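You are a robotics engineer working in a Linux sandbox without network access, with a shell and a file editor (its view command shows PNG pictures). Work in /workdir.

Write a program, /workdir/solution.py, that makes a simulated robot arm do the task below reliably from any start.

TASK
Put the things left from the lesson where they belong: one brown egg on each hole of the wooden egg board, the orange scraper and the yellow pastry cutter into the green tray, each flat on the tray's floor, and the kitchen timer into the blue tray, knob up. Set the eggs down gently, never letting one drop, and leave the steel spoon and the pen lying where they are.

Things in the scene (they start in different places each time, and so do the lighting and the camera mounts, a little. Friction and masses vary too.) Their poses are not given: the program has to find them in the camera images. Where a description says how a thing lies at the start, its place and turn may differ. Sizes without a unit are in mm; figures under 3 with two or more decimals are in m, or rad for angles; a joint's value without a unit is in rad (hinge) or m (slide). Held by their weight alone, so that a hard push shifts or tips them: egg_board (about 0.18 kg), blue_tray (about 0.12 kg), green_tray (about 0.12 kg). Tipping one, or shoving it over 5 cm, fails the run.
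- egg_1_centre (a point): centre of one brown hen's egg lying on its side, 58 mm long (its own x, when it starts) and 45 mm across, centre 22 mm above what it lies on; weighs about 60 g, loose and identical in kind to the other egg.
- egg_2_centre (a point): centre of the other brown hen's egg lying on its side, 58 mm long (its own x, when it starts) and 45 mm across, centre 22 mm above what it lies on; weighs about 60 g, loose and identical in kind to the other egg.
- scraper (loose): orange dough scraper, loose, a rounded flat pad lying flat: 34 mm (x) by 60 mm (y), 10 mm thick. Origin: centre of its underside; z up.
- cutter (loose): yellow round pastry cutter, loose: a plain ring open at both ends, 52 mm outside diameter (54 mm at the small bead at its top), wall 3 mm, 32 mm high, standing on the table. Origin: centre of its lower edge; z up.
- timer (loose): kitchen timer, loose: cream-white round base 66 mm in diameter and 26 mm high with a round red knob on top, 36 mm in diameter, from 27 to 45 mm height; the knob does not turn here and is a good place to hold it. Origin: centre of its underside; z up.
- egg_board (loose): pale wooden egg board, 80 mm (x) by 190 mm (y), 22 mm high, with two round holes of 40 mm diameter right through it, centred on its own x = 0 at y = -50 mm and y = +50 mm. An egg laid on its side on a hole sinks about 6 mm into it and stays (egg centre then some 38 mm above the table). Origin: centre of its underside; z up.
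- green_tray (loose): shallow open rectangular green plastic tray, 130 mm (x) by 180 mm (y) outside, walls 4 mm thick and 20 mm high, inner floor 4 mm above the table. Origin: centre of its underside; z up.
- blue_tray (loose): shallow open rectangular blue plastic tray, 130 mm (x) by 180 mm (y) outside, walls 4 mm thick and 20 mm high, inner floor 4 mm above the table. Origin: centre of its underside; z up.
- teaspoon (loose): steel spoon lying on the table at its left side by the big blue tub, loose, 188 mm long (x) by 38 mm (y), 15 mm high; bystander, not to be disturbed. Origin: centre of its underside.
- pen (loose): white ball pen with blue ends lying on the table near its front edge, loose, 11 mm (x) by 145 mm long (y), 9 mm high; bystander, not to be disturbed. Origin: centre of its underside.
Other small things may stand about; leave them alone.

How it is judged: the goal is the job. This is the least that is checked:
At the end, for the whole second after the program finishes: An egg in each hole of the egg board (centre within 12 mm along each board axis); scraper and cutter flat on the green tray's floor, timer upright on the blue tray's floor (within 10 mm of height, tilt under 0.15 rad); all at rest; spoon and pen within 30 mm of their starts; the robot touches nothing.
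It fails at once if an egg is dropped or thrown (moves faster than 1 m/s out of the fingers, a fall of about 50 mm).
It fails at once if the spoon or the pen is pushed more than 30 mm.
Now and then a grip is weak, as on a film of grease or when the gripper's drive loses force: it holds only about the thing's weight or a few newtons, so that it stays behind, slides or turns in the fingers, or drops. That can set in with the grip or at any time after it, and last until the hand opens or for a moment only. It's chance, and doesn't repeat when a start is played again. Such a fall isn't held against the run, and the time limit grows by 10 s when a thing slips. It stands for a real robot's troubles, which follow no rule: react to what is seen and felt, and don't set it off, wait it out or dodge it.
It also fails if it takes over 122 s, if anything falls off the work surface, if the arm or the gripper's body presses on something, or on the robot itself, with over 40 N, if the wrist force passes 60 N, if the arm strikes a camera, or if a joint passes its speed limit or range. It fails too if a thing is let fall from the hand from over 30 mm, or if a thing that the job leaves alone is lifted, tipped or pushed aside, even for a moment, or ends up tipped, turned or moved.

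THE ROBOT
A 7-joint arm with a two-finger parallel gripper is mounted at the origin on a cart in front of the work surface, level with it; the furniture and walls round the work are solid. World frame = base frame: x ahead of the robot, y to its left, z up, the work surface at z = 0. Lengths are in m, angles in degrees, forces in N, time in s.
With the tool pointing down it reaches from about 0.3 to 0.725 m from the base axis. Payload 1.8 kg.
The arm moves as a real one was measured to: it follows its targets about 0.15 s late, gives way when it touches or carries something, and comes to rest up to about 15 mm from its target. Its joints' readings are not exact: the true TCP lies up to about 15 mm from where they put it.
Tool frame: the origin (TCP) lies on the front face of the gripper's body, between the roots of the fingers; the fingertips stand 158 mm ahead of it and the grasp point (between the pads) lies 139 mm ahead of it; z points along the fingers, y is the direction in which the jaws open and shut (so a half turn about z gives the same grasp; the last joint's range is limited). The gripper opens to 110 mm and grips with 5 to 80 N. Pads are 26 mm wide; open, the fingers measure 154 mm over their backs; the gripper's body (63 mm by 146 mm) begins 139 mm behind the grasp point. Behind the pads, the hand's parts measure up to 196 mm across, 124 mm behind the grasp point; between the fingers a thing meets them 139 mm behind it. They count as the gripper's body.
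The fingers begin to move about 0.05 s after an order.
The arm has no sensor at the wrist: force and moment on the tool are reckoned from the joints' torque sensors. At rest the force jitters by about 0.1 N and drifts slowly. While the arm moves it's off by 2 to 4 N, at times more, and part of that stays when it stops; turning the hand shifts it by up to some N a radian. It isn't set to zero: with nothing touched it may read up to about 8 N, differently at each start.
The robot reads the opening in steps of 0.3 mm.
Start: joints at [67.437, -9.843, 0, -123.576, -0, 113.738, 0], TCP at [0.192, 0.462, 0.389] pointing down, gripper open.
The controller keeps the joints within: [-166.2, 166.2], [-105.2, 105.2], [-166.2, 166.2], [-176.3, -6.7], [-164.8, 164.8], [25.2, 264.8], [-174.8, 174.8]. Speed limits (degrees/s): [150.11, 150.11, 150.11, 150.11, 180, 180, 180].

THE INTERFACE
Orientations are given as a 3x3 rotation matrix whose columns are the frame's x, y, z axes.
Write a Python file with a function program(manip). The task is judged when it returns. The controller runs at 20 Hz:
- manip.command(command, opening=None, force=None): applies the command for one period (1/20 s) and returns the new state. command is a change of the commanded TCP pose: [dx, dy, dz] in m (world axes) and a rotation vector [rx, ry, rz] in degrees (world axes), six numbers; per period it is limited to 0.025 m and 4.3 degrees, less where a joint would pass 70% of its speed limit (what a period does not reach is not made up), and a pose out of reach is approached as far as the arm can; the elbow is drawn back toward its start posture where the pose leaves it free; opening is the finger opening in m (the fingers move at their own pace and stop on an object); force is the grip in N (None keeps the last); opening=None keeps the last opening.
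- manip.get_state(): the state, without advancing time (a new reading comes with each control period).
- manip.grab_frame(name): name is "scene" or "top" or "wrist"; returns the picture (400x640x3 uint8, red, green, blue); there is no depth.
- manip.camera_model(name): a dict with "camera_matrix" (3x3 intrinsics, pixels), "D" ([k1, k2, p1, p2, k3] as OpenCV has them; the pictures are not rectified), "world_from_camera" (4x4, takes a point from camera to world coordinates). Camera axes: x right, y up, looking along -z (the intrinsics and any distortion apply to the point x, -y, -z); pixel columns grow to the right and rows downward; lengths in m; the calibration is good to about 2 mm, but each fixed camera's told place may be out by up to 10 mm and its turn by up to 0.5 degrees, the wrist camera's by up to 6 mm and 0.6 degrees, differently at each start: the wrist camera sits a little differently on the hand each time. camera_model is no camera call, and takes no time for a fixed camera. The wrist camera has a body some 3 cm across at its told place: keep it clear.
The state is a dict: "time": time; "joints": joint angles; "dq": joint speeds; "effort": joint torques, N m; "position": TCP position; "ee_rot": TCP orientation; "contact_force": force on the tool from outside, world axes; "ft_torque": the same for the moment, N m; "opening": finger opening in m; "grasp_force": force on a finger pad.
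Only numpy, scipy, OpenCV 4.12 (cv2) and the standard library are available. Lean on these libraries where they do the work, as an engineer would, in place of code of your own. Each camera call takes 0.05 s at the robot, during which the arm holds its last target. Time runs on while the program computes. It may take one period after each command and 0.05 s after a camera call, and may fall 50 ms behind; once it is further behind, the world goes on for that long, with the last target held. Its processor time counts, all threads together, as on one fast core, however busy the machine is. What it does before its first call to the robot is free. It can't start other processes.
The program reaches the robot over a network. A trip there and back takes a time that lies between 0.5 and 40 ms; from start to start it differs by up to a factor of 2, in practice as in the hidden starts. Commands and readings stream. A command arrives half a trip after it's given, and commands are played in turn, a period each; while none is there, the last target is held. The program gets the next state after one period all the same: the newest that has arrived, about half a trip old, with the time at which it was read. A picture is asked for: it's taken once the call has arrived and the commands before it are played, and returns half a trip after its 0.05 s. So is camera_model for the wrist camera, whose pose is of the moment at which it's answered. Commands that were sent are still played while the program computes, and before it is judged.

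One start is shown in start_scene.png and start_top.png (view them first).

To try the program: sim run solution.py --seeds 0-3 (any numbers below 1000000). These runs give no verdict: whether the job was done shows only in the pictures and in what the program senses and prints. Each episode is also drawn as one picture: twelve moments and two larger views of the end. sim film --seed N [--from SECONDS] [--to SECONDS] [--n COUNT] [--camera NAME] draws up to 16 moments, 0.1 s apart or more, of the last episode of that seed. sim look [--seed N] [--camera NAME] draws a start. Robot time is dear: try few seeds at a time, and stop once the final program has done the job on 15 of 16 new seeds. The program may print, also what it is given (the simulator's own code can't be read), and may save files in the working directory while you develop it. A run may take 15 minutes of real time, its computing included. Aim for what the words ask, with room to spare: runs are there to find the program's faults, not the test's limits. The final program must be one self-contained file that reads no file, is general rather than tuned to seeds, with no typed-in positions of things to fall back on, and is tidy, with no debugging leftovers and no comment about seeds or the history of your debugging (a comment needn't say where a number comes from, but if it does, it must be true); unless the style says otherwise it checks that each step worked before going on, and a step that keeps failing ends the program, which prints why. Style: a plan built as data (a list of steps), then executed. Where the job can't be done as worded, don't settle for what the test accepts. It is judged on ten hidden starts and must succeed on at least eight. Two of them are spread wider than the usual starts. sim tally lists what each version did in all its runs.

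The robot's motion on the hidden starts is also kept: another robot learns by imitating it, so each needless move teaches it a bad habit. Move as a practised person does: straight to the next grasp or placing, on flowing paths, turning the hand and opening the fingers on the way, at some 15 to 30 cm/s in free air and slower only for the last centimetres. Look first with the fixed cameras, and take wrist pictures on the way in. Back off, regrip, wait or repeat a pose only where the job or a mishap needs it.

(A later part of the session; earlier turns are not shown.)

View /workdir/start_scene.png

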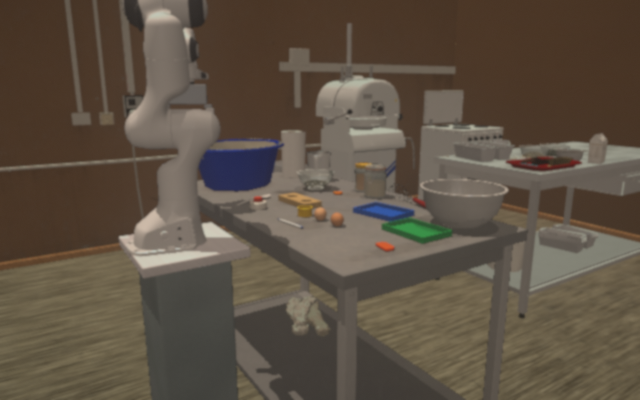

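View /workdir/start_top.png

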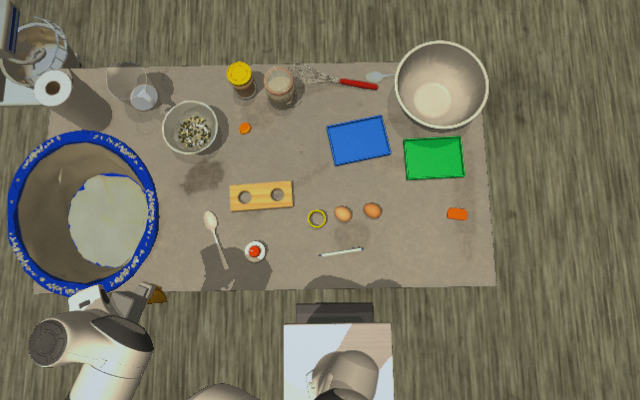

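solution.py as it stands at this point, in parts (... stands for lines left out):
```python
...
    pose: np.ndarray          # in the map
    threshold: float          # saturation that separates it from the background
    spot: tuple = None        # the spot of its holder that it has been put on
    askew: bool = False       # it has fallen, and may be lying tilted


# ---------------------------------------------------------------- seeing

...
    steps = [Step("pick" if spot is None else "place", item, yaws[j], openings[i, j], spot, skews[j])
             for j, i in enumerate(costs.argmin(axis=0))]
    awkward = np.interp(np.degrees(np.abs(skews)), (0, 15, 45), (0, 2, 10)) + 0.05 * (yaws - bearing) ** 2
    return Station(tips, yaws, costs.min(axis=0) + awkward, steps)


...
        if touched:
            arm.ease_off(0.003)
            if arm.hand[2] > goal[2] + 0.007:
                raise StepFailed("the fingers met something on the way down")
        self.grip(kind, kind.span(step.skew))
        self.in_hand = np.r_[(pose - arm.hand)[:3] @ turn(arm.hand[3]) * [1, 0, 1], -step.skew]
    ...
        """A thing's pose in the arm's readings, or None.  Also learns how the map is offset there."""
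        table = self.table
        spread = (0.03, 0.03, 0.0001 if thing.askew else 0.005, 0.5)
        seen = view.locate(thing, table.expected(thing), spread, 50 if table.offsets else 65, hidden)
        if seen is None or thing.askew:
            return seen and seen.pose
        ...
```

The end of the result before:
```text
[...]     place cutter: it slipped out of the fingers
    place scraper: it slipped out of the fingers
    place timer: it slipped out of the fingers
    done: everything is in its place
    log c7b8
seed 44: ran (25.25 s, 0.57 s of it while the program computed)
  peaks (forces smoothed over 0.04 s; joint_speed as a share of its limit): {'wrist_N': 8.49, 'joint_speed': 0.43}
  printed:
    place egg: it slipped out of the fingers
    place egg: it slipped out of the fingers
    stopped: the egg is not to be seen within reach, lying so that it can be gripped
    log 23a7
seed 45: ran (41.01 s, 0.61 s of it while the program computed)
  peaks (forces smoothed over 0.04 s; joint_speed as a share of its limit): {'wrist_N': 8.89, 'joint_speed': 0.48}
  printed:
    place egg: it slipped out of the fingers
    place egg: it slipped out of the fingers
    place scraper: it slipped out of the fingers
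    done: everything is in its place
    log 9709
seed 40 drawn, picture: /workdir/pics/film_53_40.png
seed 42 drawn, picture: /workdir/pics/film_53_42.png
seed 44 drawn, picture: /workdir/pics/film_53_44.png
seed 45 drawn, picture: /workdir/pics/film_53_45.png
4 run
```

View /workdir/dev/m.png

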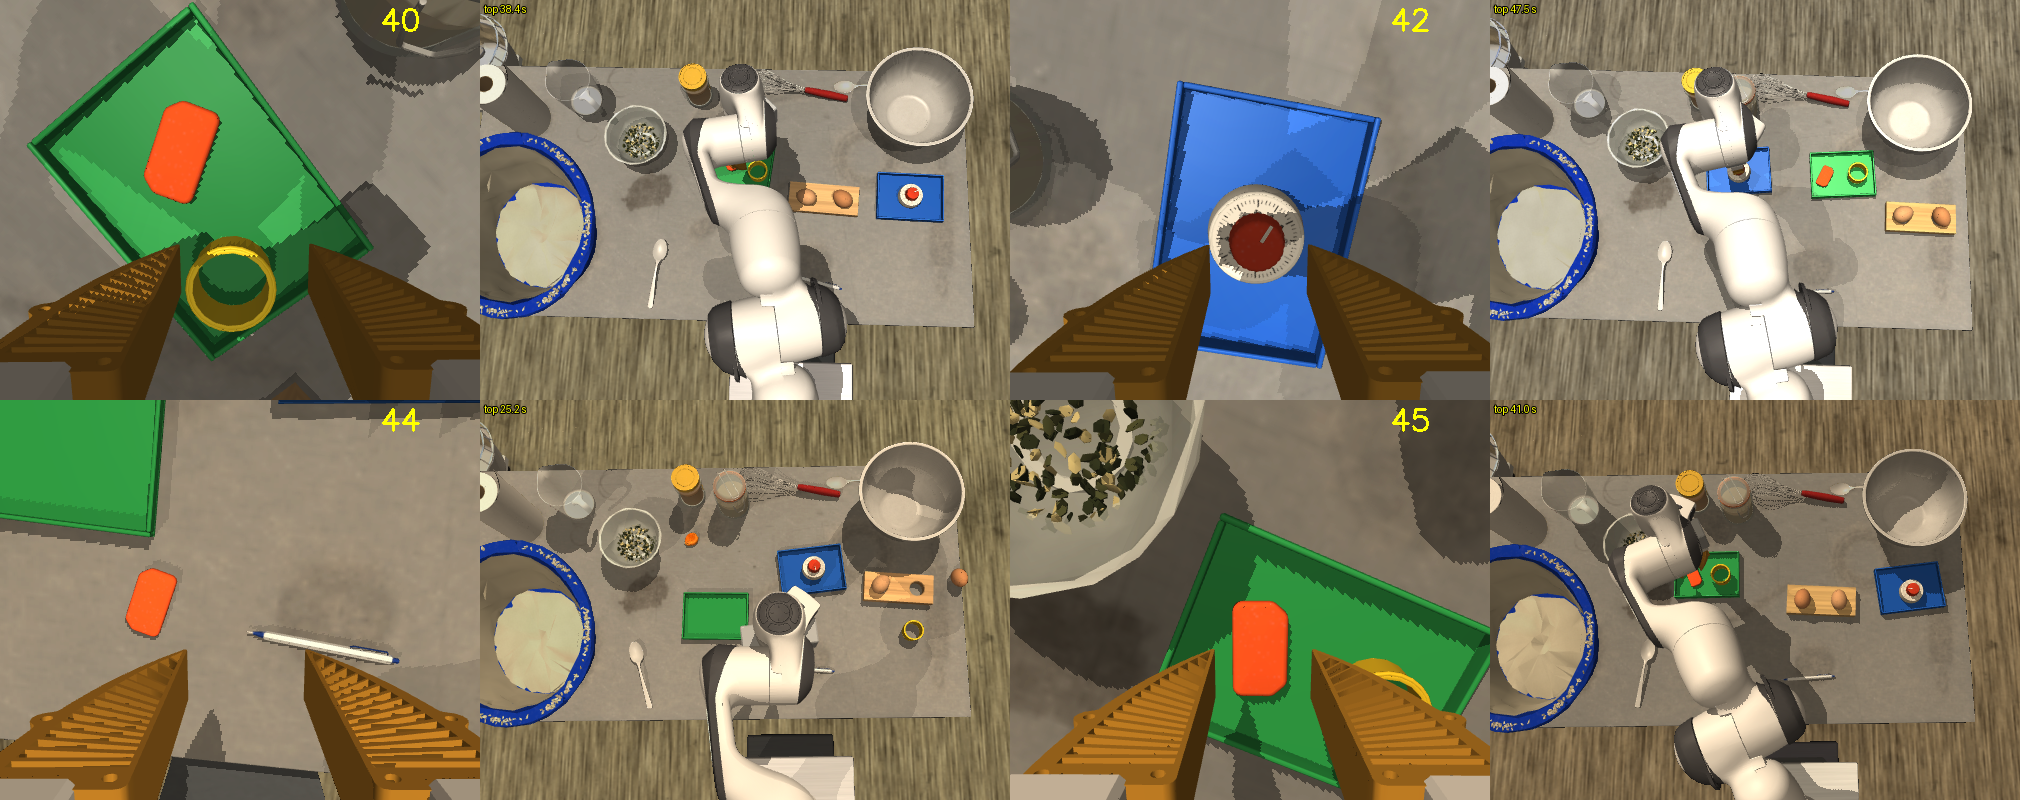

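```bash
cd /workdir; python3 - <<'E'
exec(open('/workdir/dev/ed.py').read())
rep("50 if table.offsets else 65, hidden)","50 if table.offsets else 65, hidden,\n                           coverage=0.4 if thing in table.items else 0.2)")
rep("may be lying tilted\n","may be lying tilted\n    blocked: tuple = ()       # yaws of the hand at which the fingers could not get down to it\n")
rep("""                raise StepFailed("the fingers met""","""                item.blocked += (goal[3],)
                raise StepFailed("the fingers met""")
rep("    return Station(tips, yaws,","""    for yaw in item.blocked if spot is None else ():
        awkward += 15 * (np.abs(wrap(yaws - yaw, np.pi)) < 0.35)
    return Station(tips, yaws,""")
save()
E
cat solution.py; awk 'length>120{print FILENAME": "FNR}' solution.py
```

```bash
cd /workdir; sed -n 290,740p solution.py
```

```text
"""Clear up after the baking lesson: eggs onto the egg board, tools and timer into their trays.

The top camera gives a map of the table, from which a plan (a list of Steps) is built and then
executed.  The map and the arm's readings disagree by a centimetre or two, so each target is
measured again with the wrist camera on the way in.

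Lengths are in m and angles in rad.  A pose is (x, y, z of the underside, yaw).  The hand's
position is the point midway between the fingertips.
"""
import functools
from dataclasses import dataclass

import cv2
import numpy as np
from scipy.optimize import approx_fprime, least_squares
from scipy.spatial.transform import Rotation

cv2.setNumThreads(1)

FINGER_LENGTH = 0.158
PAD_HALF_WIDTH = 0.013
REACH = (0.27, 0.78)          # distances from the base at which things are looked for
PERIOD = 0.05
EXPOSURE = 0.025              # longest exposure of the wrist camera that is allowed for
CRUISE, APPROACH, CREEP = 0.27, 0.09, 0.025   # m/s
ACCELERATION = 0.7
TURN_RATE = np.radians(65)
WRIST_RANGE = np.radians(135)  # largest yaw of the hand relative to the arm's direction
TUB_HEIGHT, BOWL_HEIGHTS, CLUTTER_HEIGHT = 0.215, (0.1, 0.135), 0.02
TRAY_FLOOR = 0.004
TRAY_INSIDE = (0.060, 0.085)  # half sizes of a tray's floor
EGG_SEAT = 0.016              # underside of an egg that lies on a hole
EXACT, LOOSE, ROUGH = 1.2, 2.5, 4.0    # pixels by which an outline may differ from its model
RELEASE_GAP = 0.014           # by which the fingers open beyond a thing to let it go
PAD_GIVE = 0.005              # by which they close beyond its width when gripping
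MAX_TRIES = 4
UP = np.array([0.0, 0.0, 1.0])

# The arm as links (modified Denavit-Hartenberg a, d, alpha) pulled to their target by springs.
LINKS = ((0, 0.333, 0), (0, 0, -90), (0, 0.316, 90), (0.0825, 0, 90), (-0.0825, 0.384, -90), (0, 0, 90), (0.088, 0, 90))
HAND_STIFFNESS = np.repeat((670, 14.7), 3)
HAND_DAMPING = np.repeat((45, 2.4), 3)
JOINT_STIFFNESS = np.array((40, 30, 50, 25, 35, 25, 10))
JOINT_DAMPING = np.array((4.8, 7.2, 6, 6, 3.6, 2.4, 1.2))
JOINT_FRICTION = np.array((0.6, 1.1, 0.65, 0.7, 0.9, 0.7, 0.25))
ARM_MASS = 8.5


class StepFailed(Exception):
    """A step did not work, but may be tried again."""


class GiveUp(Exception):
    """The job cannot be finished."""


# ---------------------------------------------------------------- geometry

def turn(yaw):
    c, s = np.cos(yaw), np.sin(yaw)
    return np.array([[c, -s, 0], [s, c, 0], [0, 0, 1]])


def pointing_down(yaw):
    return turn(yaw) * [1, -1, -1]


def wrap(angle, period=2 * np.pi):
    return (angle + period / 2) % period - period / 2


def posed(points, pose):
    return points @ turn(pose[3]).T + pose[:3]


def flat_distance(a, b):
    return np.linalg.norm(a[..., :2] - b[..., :2], axis=-1)


def limited(vector, limit):
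    return vector * min(1.0, limit / (np.linalg.norm(vector) + 1e-12))


def hull_of(points):
    return points[cv2.convexHull(points.astype(np.float32), returnPoints=False)[:, 0]]


def outside(points, hull):
    """How far points lie outside a convex polygon (negative inside), and the outward normals."""
    edges = np.roll(hull, -1, axis=0) - hull
    normals = edges[:, ::-1] * [1, -1] / (np.linalg.norm(edges, axis=1, keepdims=True) + 1e-12)
    distances = points @ normals.T - (hull * normals).sum(axis=1)
    return distances.max(axis=1), normals[distances.argmax(axis=1)]


def rings(*profile, count=40):
    """Points on level circles, each given as (radius, z)."""
    a = np.linspace(0, 2 * np.pi, count, endpoint=False)
    return np.vstack([np.c_[r * np.cos(a), r * np.sin(a), np.full(count, z)] for r, z in profile])


def slab(outline, *levels):
    """Points of an outline, mirrored in the y axis, at levels given as (scale, z)."""
    return np.array([(scale * x * side, scale * y, z) for x, y in outline for side in (-1, 1) for scale, z in levels])


def box(size_x, size_y, height):
    return slab([(size_x / 2, size_y / 2), (size_x / 2, -size_y / 2)], (1, 0), (1, height))


def ovoid(length, width, taper, centre_height):
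    a = np.linspace(0.05, np.pi - 0.05, 19)
    points = rings(*zip(width / 2 * np.sin(a) * (1 - taper * np.cos(a)), length / 2 * np.cos(a)), count=24)
    return points[:, ::-1] + UP * centre_height


# ---------------------------------------------------------------- the things

@dataclass(eq=False)
class Kind:
    name: str
    shape: np.ndarray         # points spanning the coloured part; the jaws close along its y
    hue: tuple                # degrees, with the table taken as neutral grey
    saturation: tuple
    round: bool = False
    two_ended: bool = False   # looks different after a half turn
    width: float = 0.0        # between the jaws
    tip_height: float = 0.0   # of the fingertips above the underside when gripping
    force: float = 0.0
    skews: tuple = (0,)       # degrees by which the jaws may be turned where room is short
    base_radius: float = 0.0  # of an uncoloured base under the coloured part
    z_error: float = 0.001    # of a height judged from its apparent size in a sharp picture

    @property
    def height(self):
        return self.shape[:, 2].max()

    def span(self, skew):
        """Width between jaws that are turned by `skew` from their usual direction."""
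        return self.width + np.ptp(self.shape @ turn(skew)[:, 1]) - np.ptp(self.shape[:, 1])


SCRAPER_OUTLINE = [(0.026, 0.0168), (0.0297, 0.013), (0.0297, -0.008), (0.0216, -0.0168)]

EGG = Kind("egg", ovoid(0.057, 0.044, 0.097, 0.0225), (8, 50), (0.3, 0.67),
           two_ended=True, width=0.045, tip_height=0.013, force=14, z_error=0.003,
           skews=tuple(range(-75, 91, 15)))
SCRAPER = Kind("scraper", slab(SCRAPER_OUTLINE, (0.95, 0), (1, 0.002), (1, 0.008), (0.95, 0.01)), (8, 40), (0.67, 1),
               two_ended=True, width=0.034, tip_height=0.0035, force=20, z_error=0.0015, skews=(0, 90))
CUTTER = Kind("cutter", rings((0.0255, 0), (0.0273, 0.030), (0.0273, 0.032)), (42, 85), (0.4, 1),
              round=True, width=0.053, tip_height=0.012, force=15, z_error=0.0015)
TIMER = Kind("timer", rings((0.0177, 0.027), (0.016, 0.042), (0.0127, 0.045)), (-15, 24), (0.55, 1),
             round=True, width=0.036, tip_height=0.032, force=25, base_radius=0.033, z_error=0.002)
BOARD = Kind("egg board", box(0.080, 0.190, 0.022), (15, 90), (0.25, 0.65))
GREEN_TRAY = Kind("green tray", box(0.130, 0.180, 0.020), (105, 170), (0.45, 1))
BLUE_TRAY = Kind("blue tray", box(0.130, 0.180, 0.020), (195, 245), (0.45, 1))

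# Where each kind belongs: the holder, and the spots in the holder's frame to choose from.
HOLES = [(0, y, EGG_SEAT) for y in (-0.05, 0.05)]
TRAY_HALVES = [(0, y, TRAY_FLOOR) for y in (-0.04, 0.04)]
HOMES = {EGG: (BOARD, HOLES),
         SCRAPER: (GREEN_TRAY, TRAY_HALVES),
         CUTTER: (GREEN_TRAY, TRAY_HALVES),
         TIMER: (BLUE_TRAY, [(0, 0, TRAY_FLOOR)])}


@dataclass(eq=False)
class Thing:
    kind: Kind
    pose: np.ndarray          # in the map
    threshold: float          # saturation that separates it from the background
    spot: tuple = None        # the spot of its holder that it has been put on
    askew: bool = False       # it has fallen, and may be lying tilted
    blocked: tuple = ()       # yaws of the hand at which the fingers could not get down to it


# ---------------------------------------------------------------- seeing

class Camera:
    def __init__(self, model, pose=None):
        pose = model["world_from_camera"] if pose is None else pose
        self.matrix, self.distortion = np.array(model["camera_matrix"]), np.array(model["D"])
        self.axes, self.origin = pose[:3, :3] * [1, -1, -1], pose[:3, 3]

    def project(self, points):
        local = (np.atleast_2d(points) - self.origin) @ self.axes
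        flat = np.clip(local[:, :2] / np.maximum(local[:, 2:], 0.01), -2, 2)
        r2 = (flat ** 2).sum(axis=1, keepdims=True)
        k1, k2, _, _, k3 = self.distortion
        return flat * (1 + r2 * (k1 + r2 * (k2 + r2 * k3))) @ self.matrix[:2, :2].T + self.matrix[:2, 2]

    def on_plane(self, pixels, z):
        pixels = np.array(pixels, float).reshape(-1, 1, 2)
        flat = cv2.undistortPoints(pixels, self.matrix, self.distortion)[:, 0]
        rays = np.c_[flat, np.ones(len(flat))] @ self.axes.T
        return self.origin + rays * (z - self.origin[2]) / rays[:, 2:]

    def silhouette(self, points):
        return hull_of(self.project(points))


@dataclass
class Sighting:
    pose: np.ndarray
    agreement: float          # share of the edge points that lie on the fitted outline
    coverage: float           # share of the fitted outline along which the edge was seen
    saturation: float

    @property
    def quality(self):
        return self.agreement * self.coverage


class View:
    """A picture with the camera that took it.

    `smear` is how far, in pixels, motion may have blurred it; `hidden` marks pixels not to be used.
    """

    def __init__(self, picture, camera, table_colour, smear=(0.0, 0.0)):
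        self.camera, self.smear = camera, smear
        self.rgb = cv2.transform(picture.astype(np.float32), np.diag(1 / table_colour))
        self.hue, self.saturation, self.value = cv2.split(cv2.cvtColor(self.rgb, cv2.COLOR_RGB2HSV))
        self.hue[self.hue > 320] -= 360
        self.hidden = np.ones(picture.shape[:2], np.uint8)
        self.hidden[2:-2, 2:-2] = 0

    def region(self, points, margin=0):
        """Mask of a convex body's silhouette, grown by `margin` pixels."""
        mask = np.zeros_like(self.hidden)
        polygon = self.camera.silhouette(points).round().astype(np.int32)
        cv2.fillConvexPoly(mask, polygon, 1)
        return cv2.polylines(mask, [polygon], True, 1, 2 * margin + 1)

    def hide_fingers(self, tool, openings, margin):
        for side in (-1, 1):
            finger = np.vstack([finger_points(opening, side) for opening in openings])
            self.hidden |= self.region(finger @ tool[:3, :3].T + tool[:3, 3], margin)

    def sharpen(self, pixels, normals):
        """Move edge pixels to where the colour is halfway between inside and outside."""
        steps = np.linspace(-1, 1, 17)
        spans = normals * (1.8 + 0.6 * np.abs(normals @ self.smear))[:, None]
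        for _ in range(2):
            grid = (pixels[:, None] + spans[:, None] * steps[:, None]).astype(np.float32)
            colours = cv2.remap(self.rgb, grid, None, cv2.INTER_LINEAR, borderMode=cv2.BORDER_REPLICATE)
            colours = colours - colours[:, -1:]
            colours -= colours.mean(axis=2, keepdims=True)      # grey is left out, and with it shadows
            inner = colours[np.arange(len(colours)), (colours[:, :8] ** 2).sum(axis=2).argmax(axis=1)][:, None]
            share = (colours * inner).sum(axis=2) / ((inner ** 2).sum(axis=2) + 1e-6)
            share = np.maximum.accumulate(share.clip(0, 1)[:, ::-1], axis=1)
            pixels = pixels + spans * ((share.sum(axis=1, keepdims=True) - 0.5) / 8 - 1)
        return pixels

    def outlines(self, hue, threshold, hidden):
        """For each patch of a colour: its contour, its free convex edge and its saturation."""
        mask = ((self.hue >= hue[0]) & (self.hue <= hue[1]) & (self.saturation > threshold)
                & (self.value > 0.12) & (hidden == 0)).astype(np.uint8)
        closed = cv2.morphologyEx(mask, cv2.MORPH_CLOSE, np.ones((3, 3)))
        cut = cv2.dilate(hidden, np.ones((5, 5)))
        for contour in cv2.findContours(closed, cv2.RETR_EXTERNAL, cv2.CHAIN_APPROX_NONE)[0]:
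            if len(contour) < 20:
                continue
            pixels = contour[:, 0]
            depth, normals = outside(pixels, hull_of(pixels))
            free = np.flatnonzero((depth > -1.5) & (cut[pixels[:, 1], pixels[:, 0]] == 0))
            if len(free) >= 15:
                free = free[::1 + len(free) // 150]
                x, y, w, h = cv2.boundingRect(contour)
                patch = np.s_[y:y + h, x:x + w]
                yield (pixels, self.sharpen(pixels[free] + 0.5 * normals[free], normals[free]),
                       np.median(self.saturation[patch][mask[patch] > 0]))

    def fit(self, kind, edge, saturation, guess, spread, tolerance):
        """Fit a kind's silhouette to edge points; `spread` is how uncertain the guess is."""
        def misfit(pose):
            return outside(edge, self.camera.silhouette(posed(kind.shape, pose)))[0]

        def refined(start, freedom, scale):
            def robust(change):
                error = misfit(start + change * freedom) / scale
                return np.r_[scale * np.sign(error) * np.sqrt(np.log1p(error ** 2)), change]

            return start + freedom * least_squares(robust, np.zeros(4), lambda c: approx_fprime(c, robust, 1e-4),
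                                                   method="lm", x_scale=1.0, ftol=3e-3, max_nfev=8).x

        pose = refined(refined(guess, spread * [1, 1, 0, 0], 20), spread, 4)
        if kind.two_ended:
            pose = min(pose, pose + [0, 0, 0, np.pi], key=lambda option: np.abs(misfit(option)).sum())
        pose = refined(pose, spread, 0.8)
        good = np.abs(misfit(pose)) < tolerance + 0.1 * np.linalg.norm(self.smear)
        around = edge[good] - self.camera.project(posed(kind.shape.mean(axis=0), pose))
        sectors = np.histogram(np.arctan2(around[:, 1], around[:, 0]), 18, (-np.pi, np.pi))[0]
        return Sighting(pose, good.mean(), np.mean(sectors > 0), saturation)

    def search(self, kind, threshold, hidden=0, support=lambda point: 0.0, tolerance=EXACT):
        """Everything within reach that looks like `kind`, best first."""
        size = cv2.contourArea(hull_of(kind.shape[:, :2]).astype(np.float32))
        found = []
        for pixels, edge, saturation in self.outlines(kind.hue, threshold, self.hidden | hidden):
            patch = self.camera.on_plane(hull_of(pixels), kind.shape[:, 2].mean())[:, :2].astype(np.float32)
            centre = cv2.minAreaRect(patch)[0]
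            if not (kind.saturation[0] <= saturation <= kind.saturation[1]
                    and REACH[0] < np.hypot(*centre) < REACH[1]
                    and 0.4 < cv2.contourArea(patch) / size < 2):
                continue
            long_in_x = np.ptp(kind.shape[:, 0]) > np.ptp(kind.shape[:, 1])
            moments = cv2.moments(1000 * patch)
            long_axis = np.arctan2(2 * moments["mu11"], moments["mu20"] - moments["mu02"]) / 2
            yaw = wrap(long_axis + (0 if long_in_x else np.pi / 2), np.pi)
            guess = np.r_[centre, support(np.array(centre)), yaw]
            found.append(self.fit(kind, edge, saturation, guess, np.array([0.02, 0.02, 0.0007, 2]), tolerance))
        return sorted((s for s in found if s.agreement > 0.7 and s.coverage > 0.5), key=lambda s: -s.quality)

    def locate(self, thing, guess, spread, margin, hidden=0, coverage=0.3):
        """Measure a thing expected within `margin` pixels of `guess`; None if it is not seen well."""
        kind = thing.kind
        body = posed(kind.shape, guess)
< truncated lines 319-774 >
...    """Run along an arc, yielding after each period the length to go and whether a picture is due.

        Pictures are due at the lengths to go in `looks`; the target is sent ahead so that the arm
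        keeps moving while it is held for the picture.  The caller may change `goal` in place: the
        path then bends over to it, and the descent is held back until the hand is within `slack` of it.
        """
        goal = arc.goal if goal is None else goal
        looks, time, held_back = list(looks), 0.0, 0
        correction, drift, pace, left = np.zeros(4), np.zeros(4), 1.0, arc.length
        while time < arc.times[-1]:
            pending = goal - arc.goal - correction
            drift += 0.6 * (np.r_[limited(5 * pending[:3], 0.08), np.clip(5 * pending[3], -0.7, 0.7)] - drift)
            correction += PERIOD * drift
            astray = np.linalg.norm((pending[:3] + self.error)[:2]) + 0.02 * abs(pending[3])
            waiting = arc.descent - 0.02 < left < arc.descent and astray > slack and held_back < 20
            held_back += waiting
            pace += 0.5 * ((0.0 if waiting else 1.0) - pace)
            time += pace * PERIOD
            left = arc.length - arc.covered(time)
            look = bool(looks) and left < looks[0] and time > 0.2
            before, now, after = (arc.pose(time + dt) for dt in (-0.1, 0, 0.1))
            self.send((before + 4 * now + after) / 6 + correction, pace * (after - before) / 0.2 + drift,
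                      pace ** 2 * (before - 2 * now + after) / 0.1 ** 2, look * self.picture_time / 2)
            yield left, look
            if look:
                looks.pop(0)
                time += pace * self.picture_time

    def move(self, goal, height=0.0, rise=0.0):
        for _ in self.follow(Arc(self.reference, goal, height, rise)):
            pass
        self.send(goal)

    def pause(self, periods):
        for _ in range(periods):
            self.send(self.reference, trimming=False)

    def brake(self):
        velocity = self.velocity * [1, 1, self.velocity[2] > 0, 1]
        for share in (0.8, 0.6, 0.4, 0.2, 0):
            self.send(self.reference + PERIOD * share * velocity, share * velocity, -2 * velocity)

    def ease_off(self, lift):
        """Stop pressing down, and hold the hand just above where it is."""
        self.reference[2] = self.hand[2] + lift
        self.history = [(self.state["time"], self.reference)]
        self.trim[2] = 0
        self.send(self.reference, np.r_[UP * 0.01, 0], trimming=False)


class Touch:
    """Notices the upward force of a contact, against the force read just before."""

    def __init__(self, arm):
        self.arm, self.readings = arm, []

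    def felt(self, threshold):
        self.readings.append(self.arm.state["contact_force"][2])
        return len(self.readings) > 4 and self.readings[-1] - np.median(self.readings[-12:-2]) > threshold


# ---------------------------------------------------------------- doing

class Job:
    def __init__(self, manip):
        self.table = Table(manip)
        self.wrist = WristCamera(manip, self.table.colour)
        self.arm = Arm(manip, self.table.picture_time)
        self.rise = 0.0           # how far the fingers must go straight up to be free
        self.grip_width = 0.0
        self.in_hand = None       # the held item's pose relative to the hand

    def run(self):
        """Execute the plan.  After a failed step, find the item again and plan the rest anew."""
        actions = {"pick": self.pick, "place": self.place, "withdraw": self.withdraw}
        failures = dict.fromkeys(self.table.items, 0)
        plan = make_plan(self.table, self.arm.reference)
        while plan:
            step = plan.pop(0)
            try:
                actions[step.action](step)
            except StepFailed as failure:
                name = step.item.kind.name
                print(f"{step.action} {name}: {failure}")
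                failures[step.item] += 1
                if failures[step.item] >= MAX_TRIES:
                    raise GiveUp(f"{MAX_TRIES} tries with the {name} failed, the last because {failure}")
                self.recover(step)
                plan = make_plan(self.table, self.arm.reference)

    def pick(self, step):
        arm, table, item, kind = self.arm, self.table, step.item, step.item.kind

        def grasp_for(pose):
            twist = 0 if kind.round else np.clip(wrap(pose[3] + step.skew - step.yaw, np.pi), -0.2, 0.2)
            return np.r_[pose[:3] + UP * kind.tip_height, step.yaw + twist]

        goal = grasp_for(table.expected(item))
        descent = kind.height - kind.tip_height + (0.02 if table.offsets else 0.03)
        height = max(self.clear_height(goal), goal[2] + descent + 0.025)
        arc = Arc(arm.reference, goal, height, self.rise, descent, creep=0.009 - kind.tip_height)
        self.rise = 0.0
        looks, pose, touched = [descent + 0.07, descent], None, False
        slack = (step.opening - kind.width) / 2 - 0.003
        for left, look in arm.follow(arc, goal, looks, slack):
            if arc.length - left > arc.rise + 0.01 or left < descent + 0.03:
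                arm.opening = step.opening
            if look:
                looks.pop(0)
                view = self.wrist.look()[0]
                seen = self.measure(view, item, self.masks(view, table.lookalikes(item), 2))
                if seen is not None:
                    pose = seen
                    goal[:] = grasp_for(pose)
            touched = left < descent and arm.state["grasp_force"] > 0.5
            if touched or (pose is None and not looks):
                break
        if pose is None:
            raise StepFailed("it is not where it was seen")
        for _ in range(15):
            miss = (goal - arm.hand) * [1, 1, 1, 0]
            if touched or (np.hypot(*miss[:2]) < 0.003 and -0.0015 < miss[2] < 0.004):
                break
            arm.send(goal, 1.5 * miss)
            touched = arm.state["grasp_force"] > 0.5
        if touched:
            arm.ease_off(0.003)
            if arm.hand[2] > goal[2] + 0.007:
                item.blocked += (goal[3],)
                raise StepFailed("the fingers met something on the way down")
        self.grip(kind, kind.span(step.skew))
        self.in_hand = np.r_[(pose - arm.hand)[:3] @ turn(arm.hand[3]) * [1, 0, 1], -step.skew]

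    def place(self, step):
        arm, table, item, kind = self.arm, self.table, step.item, step.item.kind
        holder = table.holder_of(item)
        holder_pose = table.expected(holder)
        overshoot = 0.012         # the path aims below the spot, and ends on contact

        def release_for(pose):
            return np.r_[posed(np.array(step.spot), pose) - turn(step.yaw) @ self.in_hand[:3] - UP * overshoot, step.yaw]

        goal = release_for(holder_pose)
        descent = overshoot + 0.028
        height = max(self.clear_height(goal, but=item) + kind.tip_height, goal[2] + descent + 0.02)
        arc = Arc(arm.reference, goal, height, 0.02, descent, creep=overshoot + 0.007)
        touch = Touch(arm)
        for left, look in arm.follow(arc, goal, looks=(descent + 0.07, descent + 0.004)):
            if arm.state["opening"] < self.grip_width - 0.01:
                raise StepFailed("it slipped out of the fingers")
            if look:
                seen = self.measure_while_holding(item, holder)
                holder_pose = holder_pose if seen is None else seen
                goal[:] = release_for(holder_pose)
            if touch.felt(2.5 if left < overshoot + 0.005 else 6) and left < descent:
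                break
        arm.ease_off(0.002)
        self.release(max(step.opening, self.grip_width + PAD_GIVE + RELEASE_GAP))
        item.askew = False
        self.rise = kind.height - kind.tip_height + 0.005

        view = self.wrist.look()[0]
        pose = np.r_[posed(np.array(step.spot), holder_pose), step.yaw + self.in_hand[3]]
        if kind is EGG:
            in_place = view.hole_is_filled(holder, holder_pose, step.spot)
        else:
            seen = view.locate(item, pose, (0.01, 0.01, 0.0005, 0.3), 25)
            in_place = seen is not None and flat_distance(seen.pose, pose) < 0.015
        if not in_place:
            raise StepFailed("it is not seen in its place")
        item.pose, item.spot = np.r_[posed(np.array(step.spot), holder.pose), pose[3]], step.spot

    def withdraw(self, step):
        if self.rise:
            self.arm.move(self.arm.reference + np.r_[UP * (self.rise + 0.04), 0])

    def grip(self, kind, span):
        arm = self.arm
        arm.force = kind.force
        for arm.opening in np.arange(arm.state["opening"] - 0.007, span - 0.004, -0.007):
            arm.send(arm.reference)
        arm.opening = 0.0
        for _ in range(15):
            before = arm.state["opening"]
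            arm.pause(1)
            if before - arm.state["opening"] < 0.0005:
                break
        self.grip_width = arm.state["opening"]
        if not kind.width - 0.007 < self.grip_width + PAD_GIVE < span + 0.011:
            raise StepFailed(f"the fingers closed to {1000 * self.grip_width:.0f} mm")

    def release(self, opening):
        arm = self.arm
        for arm.opening in np.linspace(arm.state["opening"], opening, 5)[1:]:
            arm.pause(1)
        for _ in range(20):
            if arm.state["opening"] > opening - 0.004:
                return
            arm.pause(1)
        raise GiveUp("the fingers do not open")

    def clear_height(self, goal, but=None):
        """Height that passes over the low things between the hand and a goal."""
        offset = self.table.offset(goal)[:3]
        points = self.table.obstacles(but)
        points = points[points[:, 2] < BOWL_HEIGHTS[0] - 0.01] + offset
        way = resampled(np.array([self.arm.reference[:2], goal[:2]]), 0.03)
        near = flat_distance(points[:, None], way).min(axis=1) < 0.065
        return points[near, 2].max(initial=offset[2] + 0.02) + 0.028

    def masks(self, view, things, margin, in_map=False):
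        """The pixels that some things cover."""
        mask = np.zeros_like(view.hidden)
        for thing in things:
            mask |= view.region(self.table.body(thing, None if in_map else self.table.expected(thing)), margin)
        return mask

    def measure(self, view, thing, hidden):
        """A thing's pose in the arm's readings, or None.  Also learns how the map is offset there."""
        table = self.table
        spread = (0.03, 0.03, 0.0001 if thing.askew else 0.005, 0.5)
        seen = view.locate(thing, table.expected(thing), spread, 50 if table.offsets else 65, hidden,
                           coverage=0.4 if thing in table.items else 0.2)
        if seen is None or thing.askew:
            return seen and seen.pose
        place, height = thing.pose[:2].copy(), seen.pose[2] - thing.pose[2]
        error = thing.kind.z_error * (1 + np.linalg.norm(view.smear) / 1.5) / seen.quality
        table.levels.append((place, height, error))
        ray = posed(thing.kind.shape.mean(axis=0), seen.pose) - view.camera.origin
        seen.pose[:3] += ray / ray[2] * (table.level(place) - height)
        table.offsets[tuple(place)] = seen.pose[:2] - place
        return seen.pose

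    def measure_while_holding(self, item, holder):
        """See where the item sits along the pads, and measure its holder around it."""
        view, hand = self.wrist.look()
        held = np.r_[posed(self.in_hand[:3], hand), hand[3] + self.in_hand[3]]
        seen = view.locate(item, held, (0.005, 0.001, 0.0003, 0.1), 20, coverage=0.2)
        if seen is not None:
            held = seen.pose
            self.in_hand[0] = ((held - hand)[:3] @ turn(hand[3]))[0]
        hidden = view.region(self.table.body(item, held), 8) | self.masks(view, self.table.contents(holder), 8)
        return self.measure(view, holder, hidden)

    def recover(self, step):
        """Let go, and look for the item: from where the hand is, from higher up, from out of the way."""
        arm, item = self.arm, step.item
        arm.brake()
        if arm.state["opening"] > item.kind.width / 2:      # fingers shut on nothing are opened higher up
            self.release(step.opening)
        self.rise = 0.0
        here = arm.reference.copy()
        swing = -0.6 if here[1] > 0 else 0.6
        aside = turn(swing) @ np.r_[0.42 * here[:2] / np.hypot(*here[:2]), 0.2]
        outlooks = [np.r_[here[:2], max(here[2], item.kind.height + 0.04), here[3]],
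                    np.r_[here[:2], 0.2, here[3]], np.r_[aside, here[3] + swing]]
        for outlook in outlooks:
            if np.linalg.norm(outlook - arm.reference) > 0.003:
                arm.move(outlook)
            if arm.opening < step.opening:
                self.release(step.opening)
            if self.find_again(item, LOOSE if item.kind is EGG else EXACT):
                item.spot = self.table.spot_reached(item)
                return
        if not self.find_again(item, LOOSE):
            raise GiveUp(f"the {item.kind.name} is not to be seen within reach, lying so that it can be gripped")

    def find_again(self, item, tolerance):
        """Follow a lost item with the cameras until it lies still, and enter it in the map."""
        last = None
        for _ in range(30):
            pose = self.glimpse(item, tolerance)
            if pose is None:
                return False
            if last is not None and flat_distance(pose, last) < 0.0015:
                break
            last = pose
            self.arm.pause(3)
        item.pose, item.askew = pose, True
        return True

    def glimpse(self, item, tolerance):
        """A lost item's pose in the map, from the wrist camera or else the top camera, or None."""
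        table, holder = self.table, self.table.holder_of(item)
        others = [thing for thing in (*table.items, table.holders[BOARD]) if thing is not item]
        for in_map in (False, True):
            view = table.look() if in_map else self.wrist.look()[0]
            offset = np.zeros(4) if in_map else table.offset(self.arm.reference)
            hidden = self.masks(view, others if in_map else table.lookalikes(item), 1, in_map)
            for seen in view.search(item.kind, item.threshold, hidden,
                                    lambda point: table.support(point - offset[:2]) + offset[2], tolerance):
                if flat_distance(table.clutter, seen.pose - offset).min() > 0.01:
                    return seen.pose - offset
            for hole in table.free_spots(item) if item.kind is EGG else ():
                if not in_map and view.hole_is_filled(holder, table.expected(holder), hole):
                    return np.r_[posed(np.array(hole), holder.pose), 0]
        return None


def program(manip):
    try:
        Job(manip).run()
        print("done: everything is in its place")
    except GiveUp as reason:
        print(f"stopped: {reason}")
solution.py: 516
solution.py: 914
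```

```text
        pose = refined(pose, spread, 0.8)
        good = np.abs(misfit(pose)) < tolerance + 0.1 * np.linalg.norm(self.smear)
        around = edge[good] - self.camera.project(posed(kind.shape.mean(axis=0), pose))
        sectors = np.histogram(np.arctan2(around[:, 1], around[:, 0]), 18, (-np.pi, np.pi))[0]
        return Sighting(pose, good.mean(), np.mean(sectors > 0), saturation)

    def search(self, kind, threshold, hidden=0, support=lambda point: 0.0, tolerance=EXACT):
        """Everything within reach that looks like `kind`, best first."""
        size = cv2.contourArea(hull_of(kind.shape[:, :2]).astype(np.float32))
        found = []
        for pixels, edge, saturation in self.outlines(kind.hue, threshold, self.hidden | hidden):
            patch = self.camera.on_plane(hull_of(pixels), kind.shape[:, 2].mean())[:, :2].astype(np.float32)
            centre = cv2.minAreaRect(patch)[0]
            if not (kind.saturation[0] <= saturation <= kind.saturation[1]
                    and REACH[0] < np.hypot(*centre) < REACH[1]
                    and 0.4 < cv2.contourArea(patch) / size < 2):
                continue
            long_in_x = np.ptp(kind.shape[:, 0]) > np.ptp(kind.shape[:, 1])
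            moments = cv2.moments(1000 * patch)
            long_axis = np.arctan2(2 * moments["mu11"], moments["mu20"] - moments["mu02"]) / 2
            yaw = wrap(long_axis + (0 if long_in_x else np.pi / 2), np.pi)
            guess = np.r_[centre, support(np.array(centre)), yaw]
            found.append(self.fit(kind, edge, saturation, guess, np.array([0.02, 0.02, 0.0007, 2]), tolerance))
        return sorted((s for s in found if s.agreement > 0.7 and s.coverage > 0.5), key=lambda s: -s.quality)

    def locate(self, thing, guess, spread, margin, hidden=0, coverage=0.3):
        """Measure a thing expected within `margin` pixels of `guess`; None if it is not seen well."""
        kind = thing.kind
        body = posed(kind.shape, guess)
        hidden = self.hidden | hidden | (1 - self.region(body, margin))
        expected = self.camera.silhouette(body)
        patches = [(cv2.intersectConvexConvex(hull_of(pixels).astype(np.float32),
                                              expected.astype(np.float32))[0], edge, saturation)
                   for pixels, edge, saturation in self.outlines(kind.hue, thing.threshold, hidden)]
        largest = max((overlap for overlap, _, _ in patches), default=0)
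        if largest < 0.05 * cv2.contourArea(expected.astype(np.float32)):
            return None
        edge = np.vstack([edge for overlap, edge, _ in patches if overlap > 0.25 * largest])
        seen = self.fit(kind, edge, 0, guess, np.array(spread), ROUGH if thing.askew else EXACT)
        return seen if seen.agreement > 0.6 and seen.coverage > coverage else None

    def hole_is_filled(self, board, pose, hole):
        """Whether a hole of the board is in sight and no table shows through it."""
        mouth = rings((0.018, BOARD.height)) + (*hole[:2], 0)
        inside = self.region(posed(mouth, pose)) > self.hidden
        area = cv2.contourArea(self.camera.silhouette(posed(mouth, pose)).astype(np.float32))
        return inside.sum() > 0.7 * area and np.mean(self.saturation[inside] > 0.8 * board.threshold) > 0.9


def finger_points(opening, side):
    """The wedge-shaped front of a finger in the tool frame; side is -1 or 1."""
    profile = ((0, 0.001), (0.03, 0.014), (0.055, 0.022), (0.085, 0.030), (0.11, 0.045), (0.14, 0.045))
    return np.array([(x, side * (opening / 2 + y), FINGER_LENGTH - back) for back, thickness in profile
                     for x in (-PAD_HALF_WIDTH, PAD_HALF_WIDTH) for y in (0, thickness)])


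class WristCamera:
    def __init__(self, manip, table_colour):
        self.manip, self.table_colour = manip, table_colour
        self.model = manip.camera_model("wrist")
        self.mount = np.linalg.inv(tool_frame(manip.get_state())) @ self.model["world_from_camera"]
        self.calibrate()

    def calibrate(self):
        """Shift the told mount until the fingertips' corners project to where they are seen."""
        view = View(self.manip.grab_frame("wrist"), Camera(self.model, self.mount), self.table_colour)
        opening = self.manip.get_state()["opening"]
        corners, pixels = [], []
        for side in (-1, 1):
            tip = np.array([(x, side * opening / 2, FINGER_LENGTH) for x in (PAD_HALF_WIDTH, -PAD_HALF_WIDTH)])
            corners.extend(tip)
            pixels.extend(self.tip_corners(view, tip, side))
        result = least_squares(lambda shift: (view.camera.project(corners - shift) - pixels).ravel(),
                               np.zeros(3), x_scale=1e-3)
        if np.abs(result.fun).max() > 4 or np.linalg.norm(result.x) > 0.015:
            raise GiveUp("the fingertips are not where the wrist camera should see them")
        self.mount[:3, 3] += result.x

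    @staticmethod
    def tip_corners(view, tip, side):
        """The two ends of a fingertip's edge, where it meets the finger's flanks."""
        patches = list(view.outlines((22, 55), 0.38, 1 - view.region(tip, 40)))
        if not patches:
            raise GiveUp("the wrist camera does not see the fingertips")
        edge = max(patches, key=lambda patch: cv2.contourArea(patch[0]))[1]
        upper, lower = (edge[np.argmax(edge @ (-side, slope))] for slope in (-1, 0.25))
        rows, outward = edge[:, 1], side * (edge[:, 0] - upper[0])
        lines = []
        for part in (edge[(rows < upper[1] + 25) & (outward > 3)],
                     edge[(rows > upper[1] + 3) & (rows < lower[1] - 3) & (outward < 3)],
                     edge[rows > lower[1] + 3]):
            if len(part) < 4:
                raise GiveUp("the wrist camera does not see the fingertips clearly")
            middle = part.mean(axis=0)
            lines.append(np.cross(np.r_[middle, 1], np.r_[np.linalg.svd(part - middle)[2][0], 0]))
        meets = np.cross(lines[:2], lines[1:])
        return meets[:, :2] / meets[:, 2:]

    def look(self):
        """Take a picture, at rest or on the move.  Returns the view and the tool frame at that time."""
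        before = self.manip.get_state()
        picture = self.manip.grab_frame("wrist")
        after = self.manip.get_state()
        elapsed = max(after["time"] - before["time"], PERIOD)
        share = 1 - (PERIOD + EXPOSURE / 5) / elapsed
        tool = (1 - share) * tool_frame(before) + share * tool_frame(after)
        first, camera, last = (Camera(self.model, frame @ self.mount)
                               for frame in (tool_frame(before), tool, tool_frame(after)))
        below = tool[:3, 3] * [1, 1, 0]
        smear = (last.project(below) - first.project(below))[0] * EXPOSURE / elapsed
        view = View(picture, camera, self.table_colour, smear)
        view.hide_fingers(tool, [before["opening"], after["opening"]], 3)
        return view, hand_pose(tool)


# ---------------------------------------------------------------- the map

class Table:
    """What stands where, as seen by the top camera."""

    def __init__(self, manip):
        self.manip = manip
        self.camera = Camera(manip.camera_model("top"))
        asked = manip.get_state()["time"]
        picture = manip.grab_frame("top")
        self.picture_time = np.clip(manip.get_state()["time"] - asked + 0.008, PERIOD, 2 * PERIOD)
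        ahead = np.array([(x, y, 0) for x in np.linspace(0.3, 0.7, 40) for y in np.linspace(-0.4, 0.4, 60)])
        columns, rows = self.camera.project(ahead).astype(int).T
        self.colour = np.median(picture[rows, columns], axis=0)
        view = self.view_of(picture)
        self.holders = {kind: self.find(view, kind, 1)[0] for kind in (BOARD, GREEN_TRAY, BLUE_TRAY)}
        self.items = [thing for kind, count in ((EGG, 2), (SCRAPER, 1), (CUTTER, 1), (TIMER, 1))
                      for thing in self.find(view, kind, count)]
        self.clutter = self.find_clutter(view)
        self.offsets = {}     # place in the map: the arm's reading there minus the map's
        self.levels = []      # (place in the map, the table's height seen there, its uncertainty)

    def look(self):
        return self.view_of(self.manip.grab_frame("top"))

    def view_of(self, picture):
        view = View(picture, self.camera, self.colour)
        state = self.manip.get_state()
        view.hide_fingers(tool_frame(state), [state["opening"]], 6)
        return view

    @staticmethod
    def find(view, kind, count):
        things = []
        for tolerance in (EXACT, LOOSE):
            sightings = [seen for share in (0.8, 1.0, 1.3)
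                         for seen in view.search(kind, share * min(kind.saturation[0], 0.4), tolerance=tolerance)]
            for seen in sorted(sightings, key=lambda s: -s.quality):
                if all(flat_distance(seen.pose, thing.pose) > 0.03 for thing in things):
                    things.append(Thing(kind, seen.pose * [1, 1, 0, 1], min(0.68 * seen.saturation, 0.45)))
                    view.hidden |= view.region(Table.body(things[-1]))
                    if len(things) == count:
                        return things
        raise GiveUp(f"the top camera shows {len(things)} of {count} {kind.name}(s)")

    def find_clutter(self, view):
        """Points (x, y, height) on everything that is to be left alone."""
        ground = cv2.morphologyEx(cv2.blur(view.value, (3, 3)), cv2.MORPH_OPEN, np.ones((15, 15)))
        mask = ((view.value > 1.25 * ground) & ((view.value > 1.08) | (ground < 0.6) & (view.saturation < 0.12))
                | (view.saturation > 0.45)).astype(np.uint8)
        for thing in self.things():
            mask[view.region(self.body(thing), 3) > 0] = 0
        count, labels, stats, _ = cv2.connectedComponentsWithStats(cv2.dilate(mask, np.ones((3, 3))))
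        everything = cv2.findNonZero(mask)[:, 0]
        owner = labels[everything[:, 1], everything[:, 0]]
        points = []
        for label in range(1, count):
            pixels = everything[owner == label]
            if len(pixels) < 12:
                continue
            flat = self.camera.on_plane(pixels, 0)
            breadth, length = sorted(cv2.minAreaRect(flat[:, :2].astype(np.float32))[1])
            at = pixels[:, 1], pixels[:, 0]
            blue = (np.abs(view.hue[at] - 225) < 25) & (view.saturation[at] > 0.45)
            if breadth > 0.2 and blue.mean() > 0.2:
                points.append(self.camera.on_plane(pixels[blue], TUB_HEIGHT))
            elif breadth > 0.07 and np.hypot(*flat.mean(axis=0)[:2]) > REACH[1]:
                points.append(self.camera.on_plane(pixels, np.clip(0.55 * length, *BOWL_HEIGHTS)))
            else:
                points.append(flat + UP * CLUTTER_HEIGHT)
        points = np.vstack(points)
        points = points[np.hypot(points[:, 0], points[:, 1]) < REACH[1] + 0.1]
        return points[np.unique((points[:, :2] // 0.005) @ (1, 1000), return_index=True)[1]]

    def things(self):
        return [*self.holders.values(), *self.items]

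    @staticmethod
    def body(thing, pose=None):
        kind = thing.kind
        shape = kind.shape
        if kind.base_radius:
            shape = np.vstack([shape, rings((kind.base_radius, 0), (kind.base_radius, shape[:, 2].min()))])
        return posed(shape, thing.pose if pose is None else pose)

    def obstacles(self, but=None):
        """Points (x, y, height) on the outlines of all things except one."""
        points = [self.clutter]
        for thing in self.things():
            if thing is not but:
                body = self.body(thing)
                rim = hull_of(body[:, :2])
                rim = resampled(np.vstack([rim, rim[:1]]), 0.005)
                points.append(np.c_[rim, np.full(len(rim), body[:, 2].max())])
        return np.vstack(points)

    def support(self, point):
        """Height of what a loose thing at this place in the map lies on."""
        for kind, holder in self.holders.items():
            if outside(point[None, :2], hull_of(self.body(holder)[:, :2]))[0] < 0:
                return BOARD.height if kind is BOARD else TRAY_FLOOR
        return 0.0

    def holder_of(self, item):
        return self.holders[HOMES[item.kind][0]]

    def contents(self, holder):
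        return [item for item in self.items if item.spot and self.holder_of(item) is holder]

    def lookalikes(self, item):
        """The other things of an item's colour."""
        return [thing for thing in self.things() if item.kind is EGG and thing.kind in (EGG, BOARD) and thing is not item]

    def free_spots(self, item):
        taken = [other.spot for other in self.contents(self.holder_of(item))]
        return [spot for spot in HOMES[item.kind][1] if spot not in taken]

    def spot_reached(self, item):
        """The spot on which a fallen item happens to lie well, leaving room for the others; or None."""
        holder = self.holder_of(item)
        local = (self.body(item) - holder.pose[:3]) @ turn(holder.pose[3])
        (miss, spot), *others = sorted((flat_distance(local.mean(axis=0), np.array(spot)), spot)
                                       for spot in HOMES[item.kind][1])
        inside = miss < 0.005 if item.kind is EGG else np.all(np.abs(local[:, :2]) < TRAY_INSIDE)
        return spot if inside and spot in self.free_spots(item) and all(gap > 0.07 for gap, _ in others) else None

    def offset(self, point):
        """What to add to a pose in the map to get it in the arm's readings."""
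        if not self.offsets:
            return np.zeros(4)
        places, shifts = map(np.array, zip(*self.offsets.items()))
        weights = 1 / (flat_distance(places, point) + 0.02) ** 3
        return np.r_[np.average(shifts, axis=0, weights=weights), self.level(point), 0]

    def level(self, point):
        """The table's height in the arm's readings, from zero and all heights seen near a point."""
        places, heights, errors = map(np.array, zip(*self.levels))
        weights = 1 / (errors ** 2 + (0.012 * flat_distance(places, point)) ** 2)
        return weights @ heights / (weights.sum() + 1 / 0.007 ** 2)

    def expected(self, thing):
        return thing.pose + self.offset(thing.pose)


# ---------------------------------------------------------------- planning

@dataclass
class Step:
    action: str               # "pick", "place" or "withdraw"
    item: Thing = None
    yaw: float = 0.0          # of the hand
    opening: float = 0.0      # of the fingers before gripping or after letting go
    spot: tuple = None
    skew: float = 0.0         # of the hand from the item's own yaw when gripping


def crowding(obstacles, tips, yaws, opening):
    """For each yaw, a cost that grows as the hand at `tips` comes close to the obstacles."""
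    near = obstacles[(flat_distance(obstacles, tips) < 0.14) & (obstacles[:, 2] > tips[2] - 0.004)] - tips
    if not len(near):
        return np.zeros(len(yaws))
    height = near[:, 2]
    along_jaws = opening / 2 + np.interp(height, (0, 0.03, 0.06, 0.11, 0.13), (0.002, 0.014, 0.024, 0.03, 0.047))
    behind = np.interp(height, (0.09, 0.13), (PAD_HALF_WIDTH, 0.035))
    camera_side = behind + np.interp(height, (0.15, 0.18), (0, 0.06))
    c, s = np.cos(yaws)[:, None], np.sin(yaws)[:, None]
    x, y = c * near[:, 0] + s * near[:, 1], c * near[:, 1] - s * near[:, 0]
    dx, dy = np.maximum(x - camera_side, -x - behind), np.abs(y) - along_jaws
    gap = np.hypot(dx.clip(0), dy.clip(0)) + np.maximum(dx, dy).clip(None, 0)
    wanted = np.interp(height, (0.05, 0.1), (0.012, 0.035))
    return 8 * ((1 - gap / wanted).clip(0) ** 2).max(axis=1)


@dataclass(eq=False)
class Station:
    """A place where the hand grips or lets go, with a cost and a Step for each yaw it may have there."""
    tips: np.ndarray
    yaws: np.ndarray
    costs: np.ndarray = None
    steps: list = None


def make_station(table, item, spot=None):
    kind = item.kind
    base = item.pose[:3] if spot is None else posed(np.array(spot), table.holder_of(item).pose)
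    tips = base + UP * kind.tip_height
    bearing = np.arctan2(tips[1], tips[0])
    yaws = np.radians(np.arange(-180, 180, 7.5))
    skews = np.zeros_like(yaws)
    if spot is None and not kind.round:
        skews = np.radians(np.r_[kind.skews, np.add(kind.skews, 180)])
        yaws = bearing + wrap(item.pose[3] + skews - bearing)
    in_range = np.abs(yaws - bearing) < WRIST_RANGE
    yaws, skews = yaws[in_range], wrap(skews[in_range], np.pi)
    gaps = np.array((0.026, 0.020, 0.014) if spot is None else (RELEASE_GAP,))
    openings = gaps[:, None] + [kind.span(skew) for skew in skews]
    obstacles = table.obstacles(but=item)
    costs = np.array([crowding(obstacles, tips, yaws, row[:, None]) + 0.5 * i for i, row in enumerate(openings)])
    steps = [Step("pick" if spot is None else "place", item, yaws[j], openings[i, j], spot, skews[j])
             for j, i in enumerate(costs.argmin(axis=0))]
    awkward = np.interp(np.degrees(np.abs(skews)), (0, 15, 45), (0, 2, 10)) + 0.05 * (yaws - bearing) ** 2
    for yaw in item.blocked if spot is None else ():
        awkward += 15 * (np.abs(wrap(yaws - yaw, np.pi)) < 0.35)
    return Station(tips, yaws, costs.min(axis=0) + awkward, steps)


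def make_plan(table, hand):
    """Choose the order, spots and yaws that finish the job with least motion and most room."""
    todo = [item for item in table.items if item.spot is None]
    picks = {item: make_station(table, item) for item in todo}
    places = {item: [make_station(table, item, spot) for spot in table.free_spots(item)] for item in todo}
    tall = table.clutter[table.clutter[:, 2] > 2 * CLUTTER_HEIGHT]

    @functools.cache
    def leg_costs(a, b):
        """Cost of going from station a to station b, for each pair of yaws."""
        change = b.yaws - a.yaws[:, None]
        turning = np.abs(change) / TURN_RATE
        sweep, samples = 0, np.radians(np.arange(-180, 180, 15))
        for way, turned in ((0.1, 0.2), (0.3, 0.35), (0.7, 0.65), (0.9, 0.8)):
            near = crowding(tall, a.tips + way * (b.tips - a.tips) + UP * 0.04, samples, 0.07)
            sweep = np.maximum(sweep, np.interp(a.yaws[:, None] + turned * change, samples, near, period=2 * np.pi))
        return np.maximum(flat_distance(a.tips, b.tips) / CRUISE, 1.3 * turning) + 0.4 * turning + sweep

    def advance(route, station):
        """Extend a route, keeping the cheapest way to arrive with each yaw."""
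        last, costs, steps = route
        total = costs[:, None] + leg_costs(last, station) + station.costs
        return station, total.min(axis=0), [steps[i] + [step] for step, i in zip(station.steps, total.argmin(axis=0))]

    routes = [((Station(hand[:3], hand[3:]), np.zeros(1), [[]]), {})]
    for _ in todo:
        routes = [(advance(advance(route, picks[item]), place), {**done, item: place})
                  for route, done in routes for item in todo if item not in done for place in places[item]
                  if all(flat_distance(place.tips, other.tips) > 0.01 for other in done.values())]
        routes = sorted(routes, key=lambda entry: entry[0][1].min())[:120]
    _, costs, steps = routes[0][0]
    return steps[costs.argmin()] + [Step("withdraw")]


# ---------------------------------------------------------------- moving

def tool_frame(state):
    frame = np.eye(4)
    frame[:3, :3], frame[:3, 3] = state["ee_rot"], state["position"]
    return frame


def hand_pose(tool):
    tips = tool[:3, 3] + FINGER_LENGTH * tool[:3, 2]
    bearing = np.arctan2(tips[1], tips[0])
    return np.r_[tips, bearing + wrap(np.arctan2(tool[1, 0], tool[0, 0]) - bearing)]


def lengths_along(points):
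    return np.r_[0, np.linalg.norm(np.diff(points, axis=0), axis=1).cumsum()]


def interpolated(at, knots, rows):
    return np.array([np.interp(at, knots, column) for column in np.transpose(rows)]).T


def resampled(points, spacing):
    along = lengths_along(points)
    return interpolated(np.linspace(0, along[-1], 3 + int(along[-1] / spacing)), along, points)


class Arc:
    """A timed path: straight up by `rise`, over at `height`, and straight down the last `descent`."""

    def __init__(self, start, goal, height, rise=0.0, descent=0.0, creep=0.0):
        self.goal, self.rise, self.descent = goal.copy(), rise, descent
        leave, enter = start[:3] + UP * rise, goal[:3] + UP * descent
        if flat_distance(start, goal) < 0.025:      # nothing to pass over
            height = enter[2]
        first, second = (np.r_[p[:2], max(height, p[2])] for p in (leave, enter))
        bend = limited((second - first) / 2, 0.08)
        t = np.linspace(0, 1, 30)[:, None]
        bends = [(1 - t) ** 2 * a + 2 * t * (1 - t) * b + t ** 2 * c
                 for a, b, c in ((leave, first, first + bend), (second - bend, second, enter))]
        points = resampled(np.vstack([start[:3], *bends, goal[:3]]), 0.002)
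        self.along = lengths_along(points) + 1e-7 * np.arange(len(points))
        self.length, ds = self.along[-1], np.diff(self.along)
        left = self.length - self.along

        share = ((self.along - rise) / max(self.length - rise - descent, 1e-7)).clip(0, 1)
        share = np.cumsum(np.minimum(share, 1 - share).clip(1e-9, 0.15))
        yaws = start[3] + (goal[3] - start[3]) * share / share[-1]
        self.poses = np.c_[points, yaws]

        curvature = np.linalg.norm(np.gradient(np.gradient(points, self.along, axis=0), self.along, axis=0), axis=1)
        speed = np.minimum(np.sqrt(1.5 * ACCELERATION / (curvature + 1e-6)),
                           TURN_RATE / (np.abs(np.gradient(yaws, self.along)) + 1e-6)).clip(None, CRUISE)
        speed[left < descent] = speed[left < descent].clip(None, APPROACH)
        speed[left < creep] = CREEP
        speed[[0, -1]] = 0
        for i in range(len(ds)):
            speed[i + 1] = min(speed[i + 1], np.sqrt(speed[i] ** 2 + 2 * ACCELERATION * ds[i]))
        for i in reversed(range(len(ds))):
            speed[i] = min(speed[i], np.sqrt(speed[i + 1] ** 2 + ACCELERATION * ds[i]))
        self.times = np.r_[0, np.cumsum(2 * ds / (speed[1:] + speed[:-1]))]

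    def pose(self, time):
        return interpolated(time, self.times, self.poses)

    def covered(self, time):
        return np.interp(time, self.times, self.along)


def jacobians(joints):
    """The arm's Jacobians at the flange and at the TCP."""
    frame, origin, axes, origins = np.eye(3), np.zeros(3), [], []
    for (length, offset, twist), angle in zip(LINKS, np.radians(joints)):
        origin = origin + length * frame[:, 0]
        frame = frame @ np.roll(turn(np.radians(twist)), 1, axis=(0, 1)) @ turn(angle)
        origin = origin + offset * frame[:, 2]
        axes.append(frame[:, 2])
        origins.append(origin)
    return [np.c_[np.cross(axes, origin + ahead * frame[:, 2] - origins), axes].T for ahead in (0.107, 0.1905)]


def drag(state, twist, acceleration):
    """How far (shift, turn) a target must lead the TCP to overcome damping, friction and inertia."""
    flange, tcp = jacobians(state["joints"])
    speeds = np.radians(state["dq"])
    speeds = speeds + np.linalg.pinv(tcp) @ (twist - tcp @ speeds)
    stiffness = flange.T * HAND_STIFFNESS @ flange + np.diag(JOINT_STIFFNESS)
    damping = flange.T * HAND_DAMPING @ flange + np.diag(JOINT_DAMPING)
    torque = damping @ speeds + JOINT_FRICTION * np.tanh(speeds / 0.012) + flange[:3].T @ (ARM_MASS * acceleration)
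    return tcp @ np.linalg.solve(stiffness, torque)


class Arm:
    """Leads the fingertips along a reference, making up for the arm's drag and sag."""

    def __init__(self, manip, picture_time):
```

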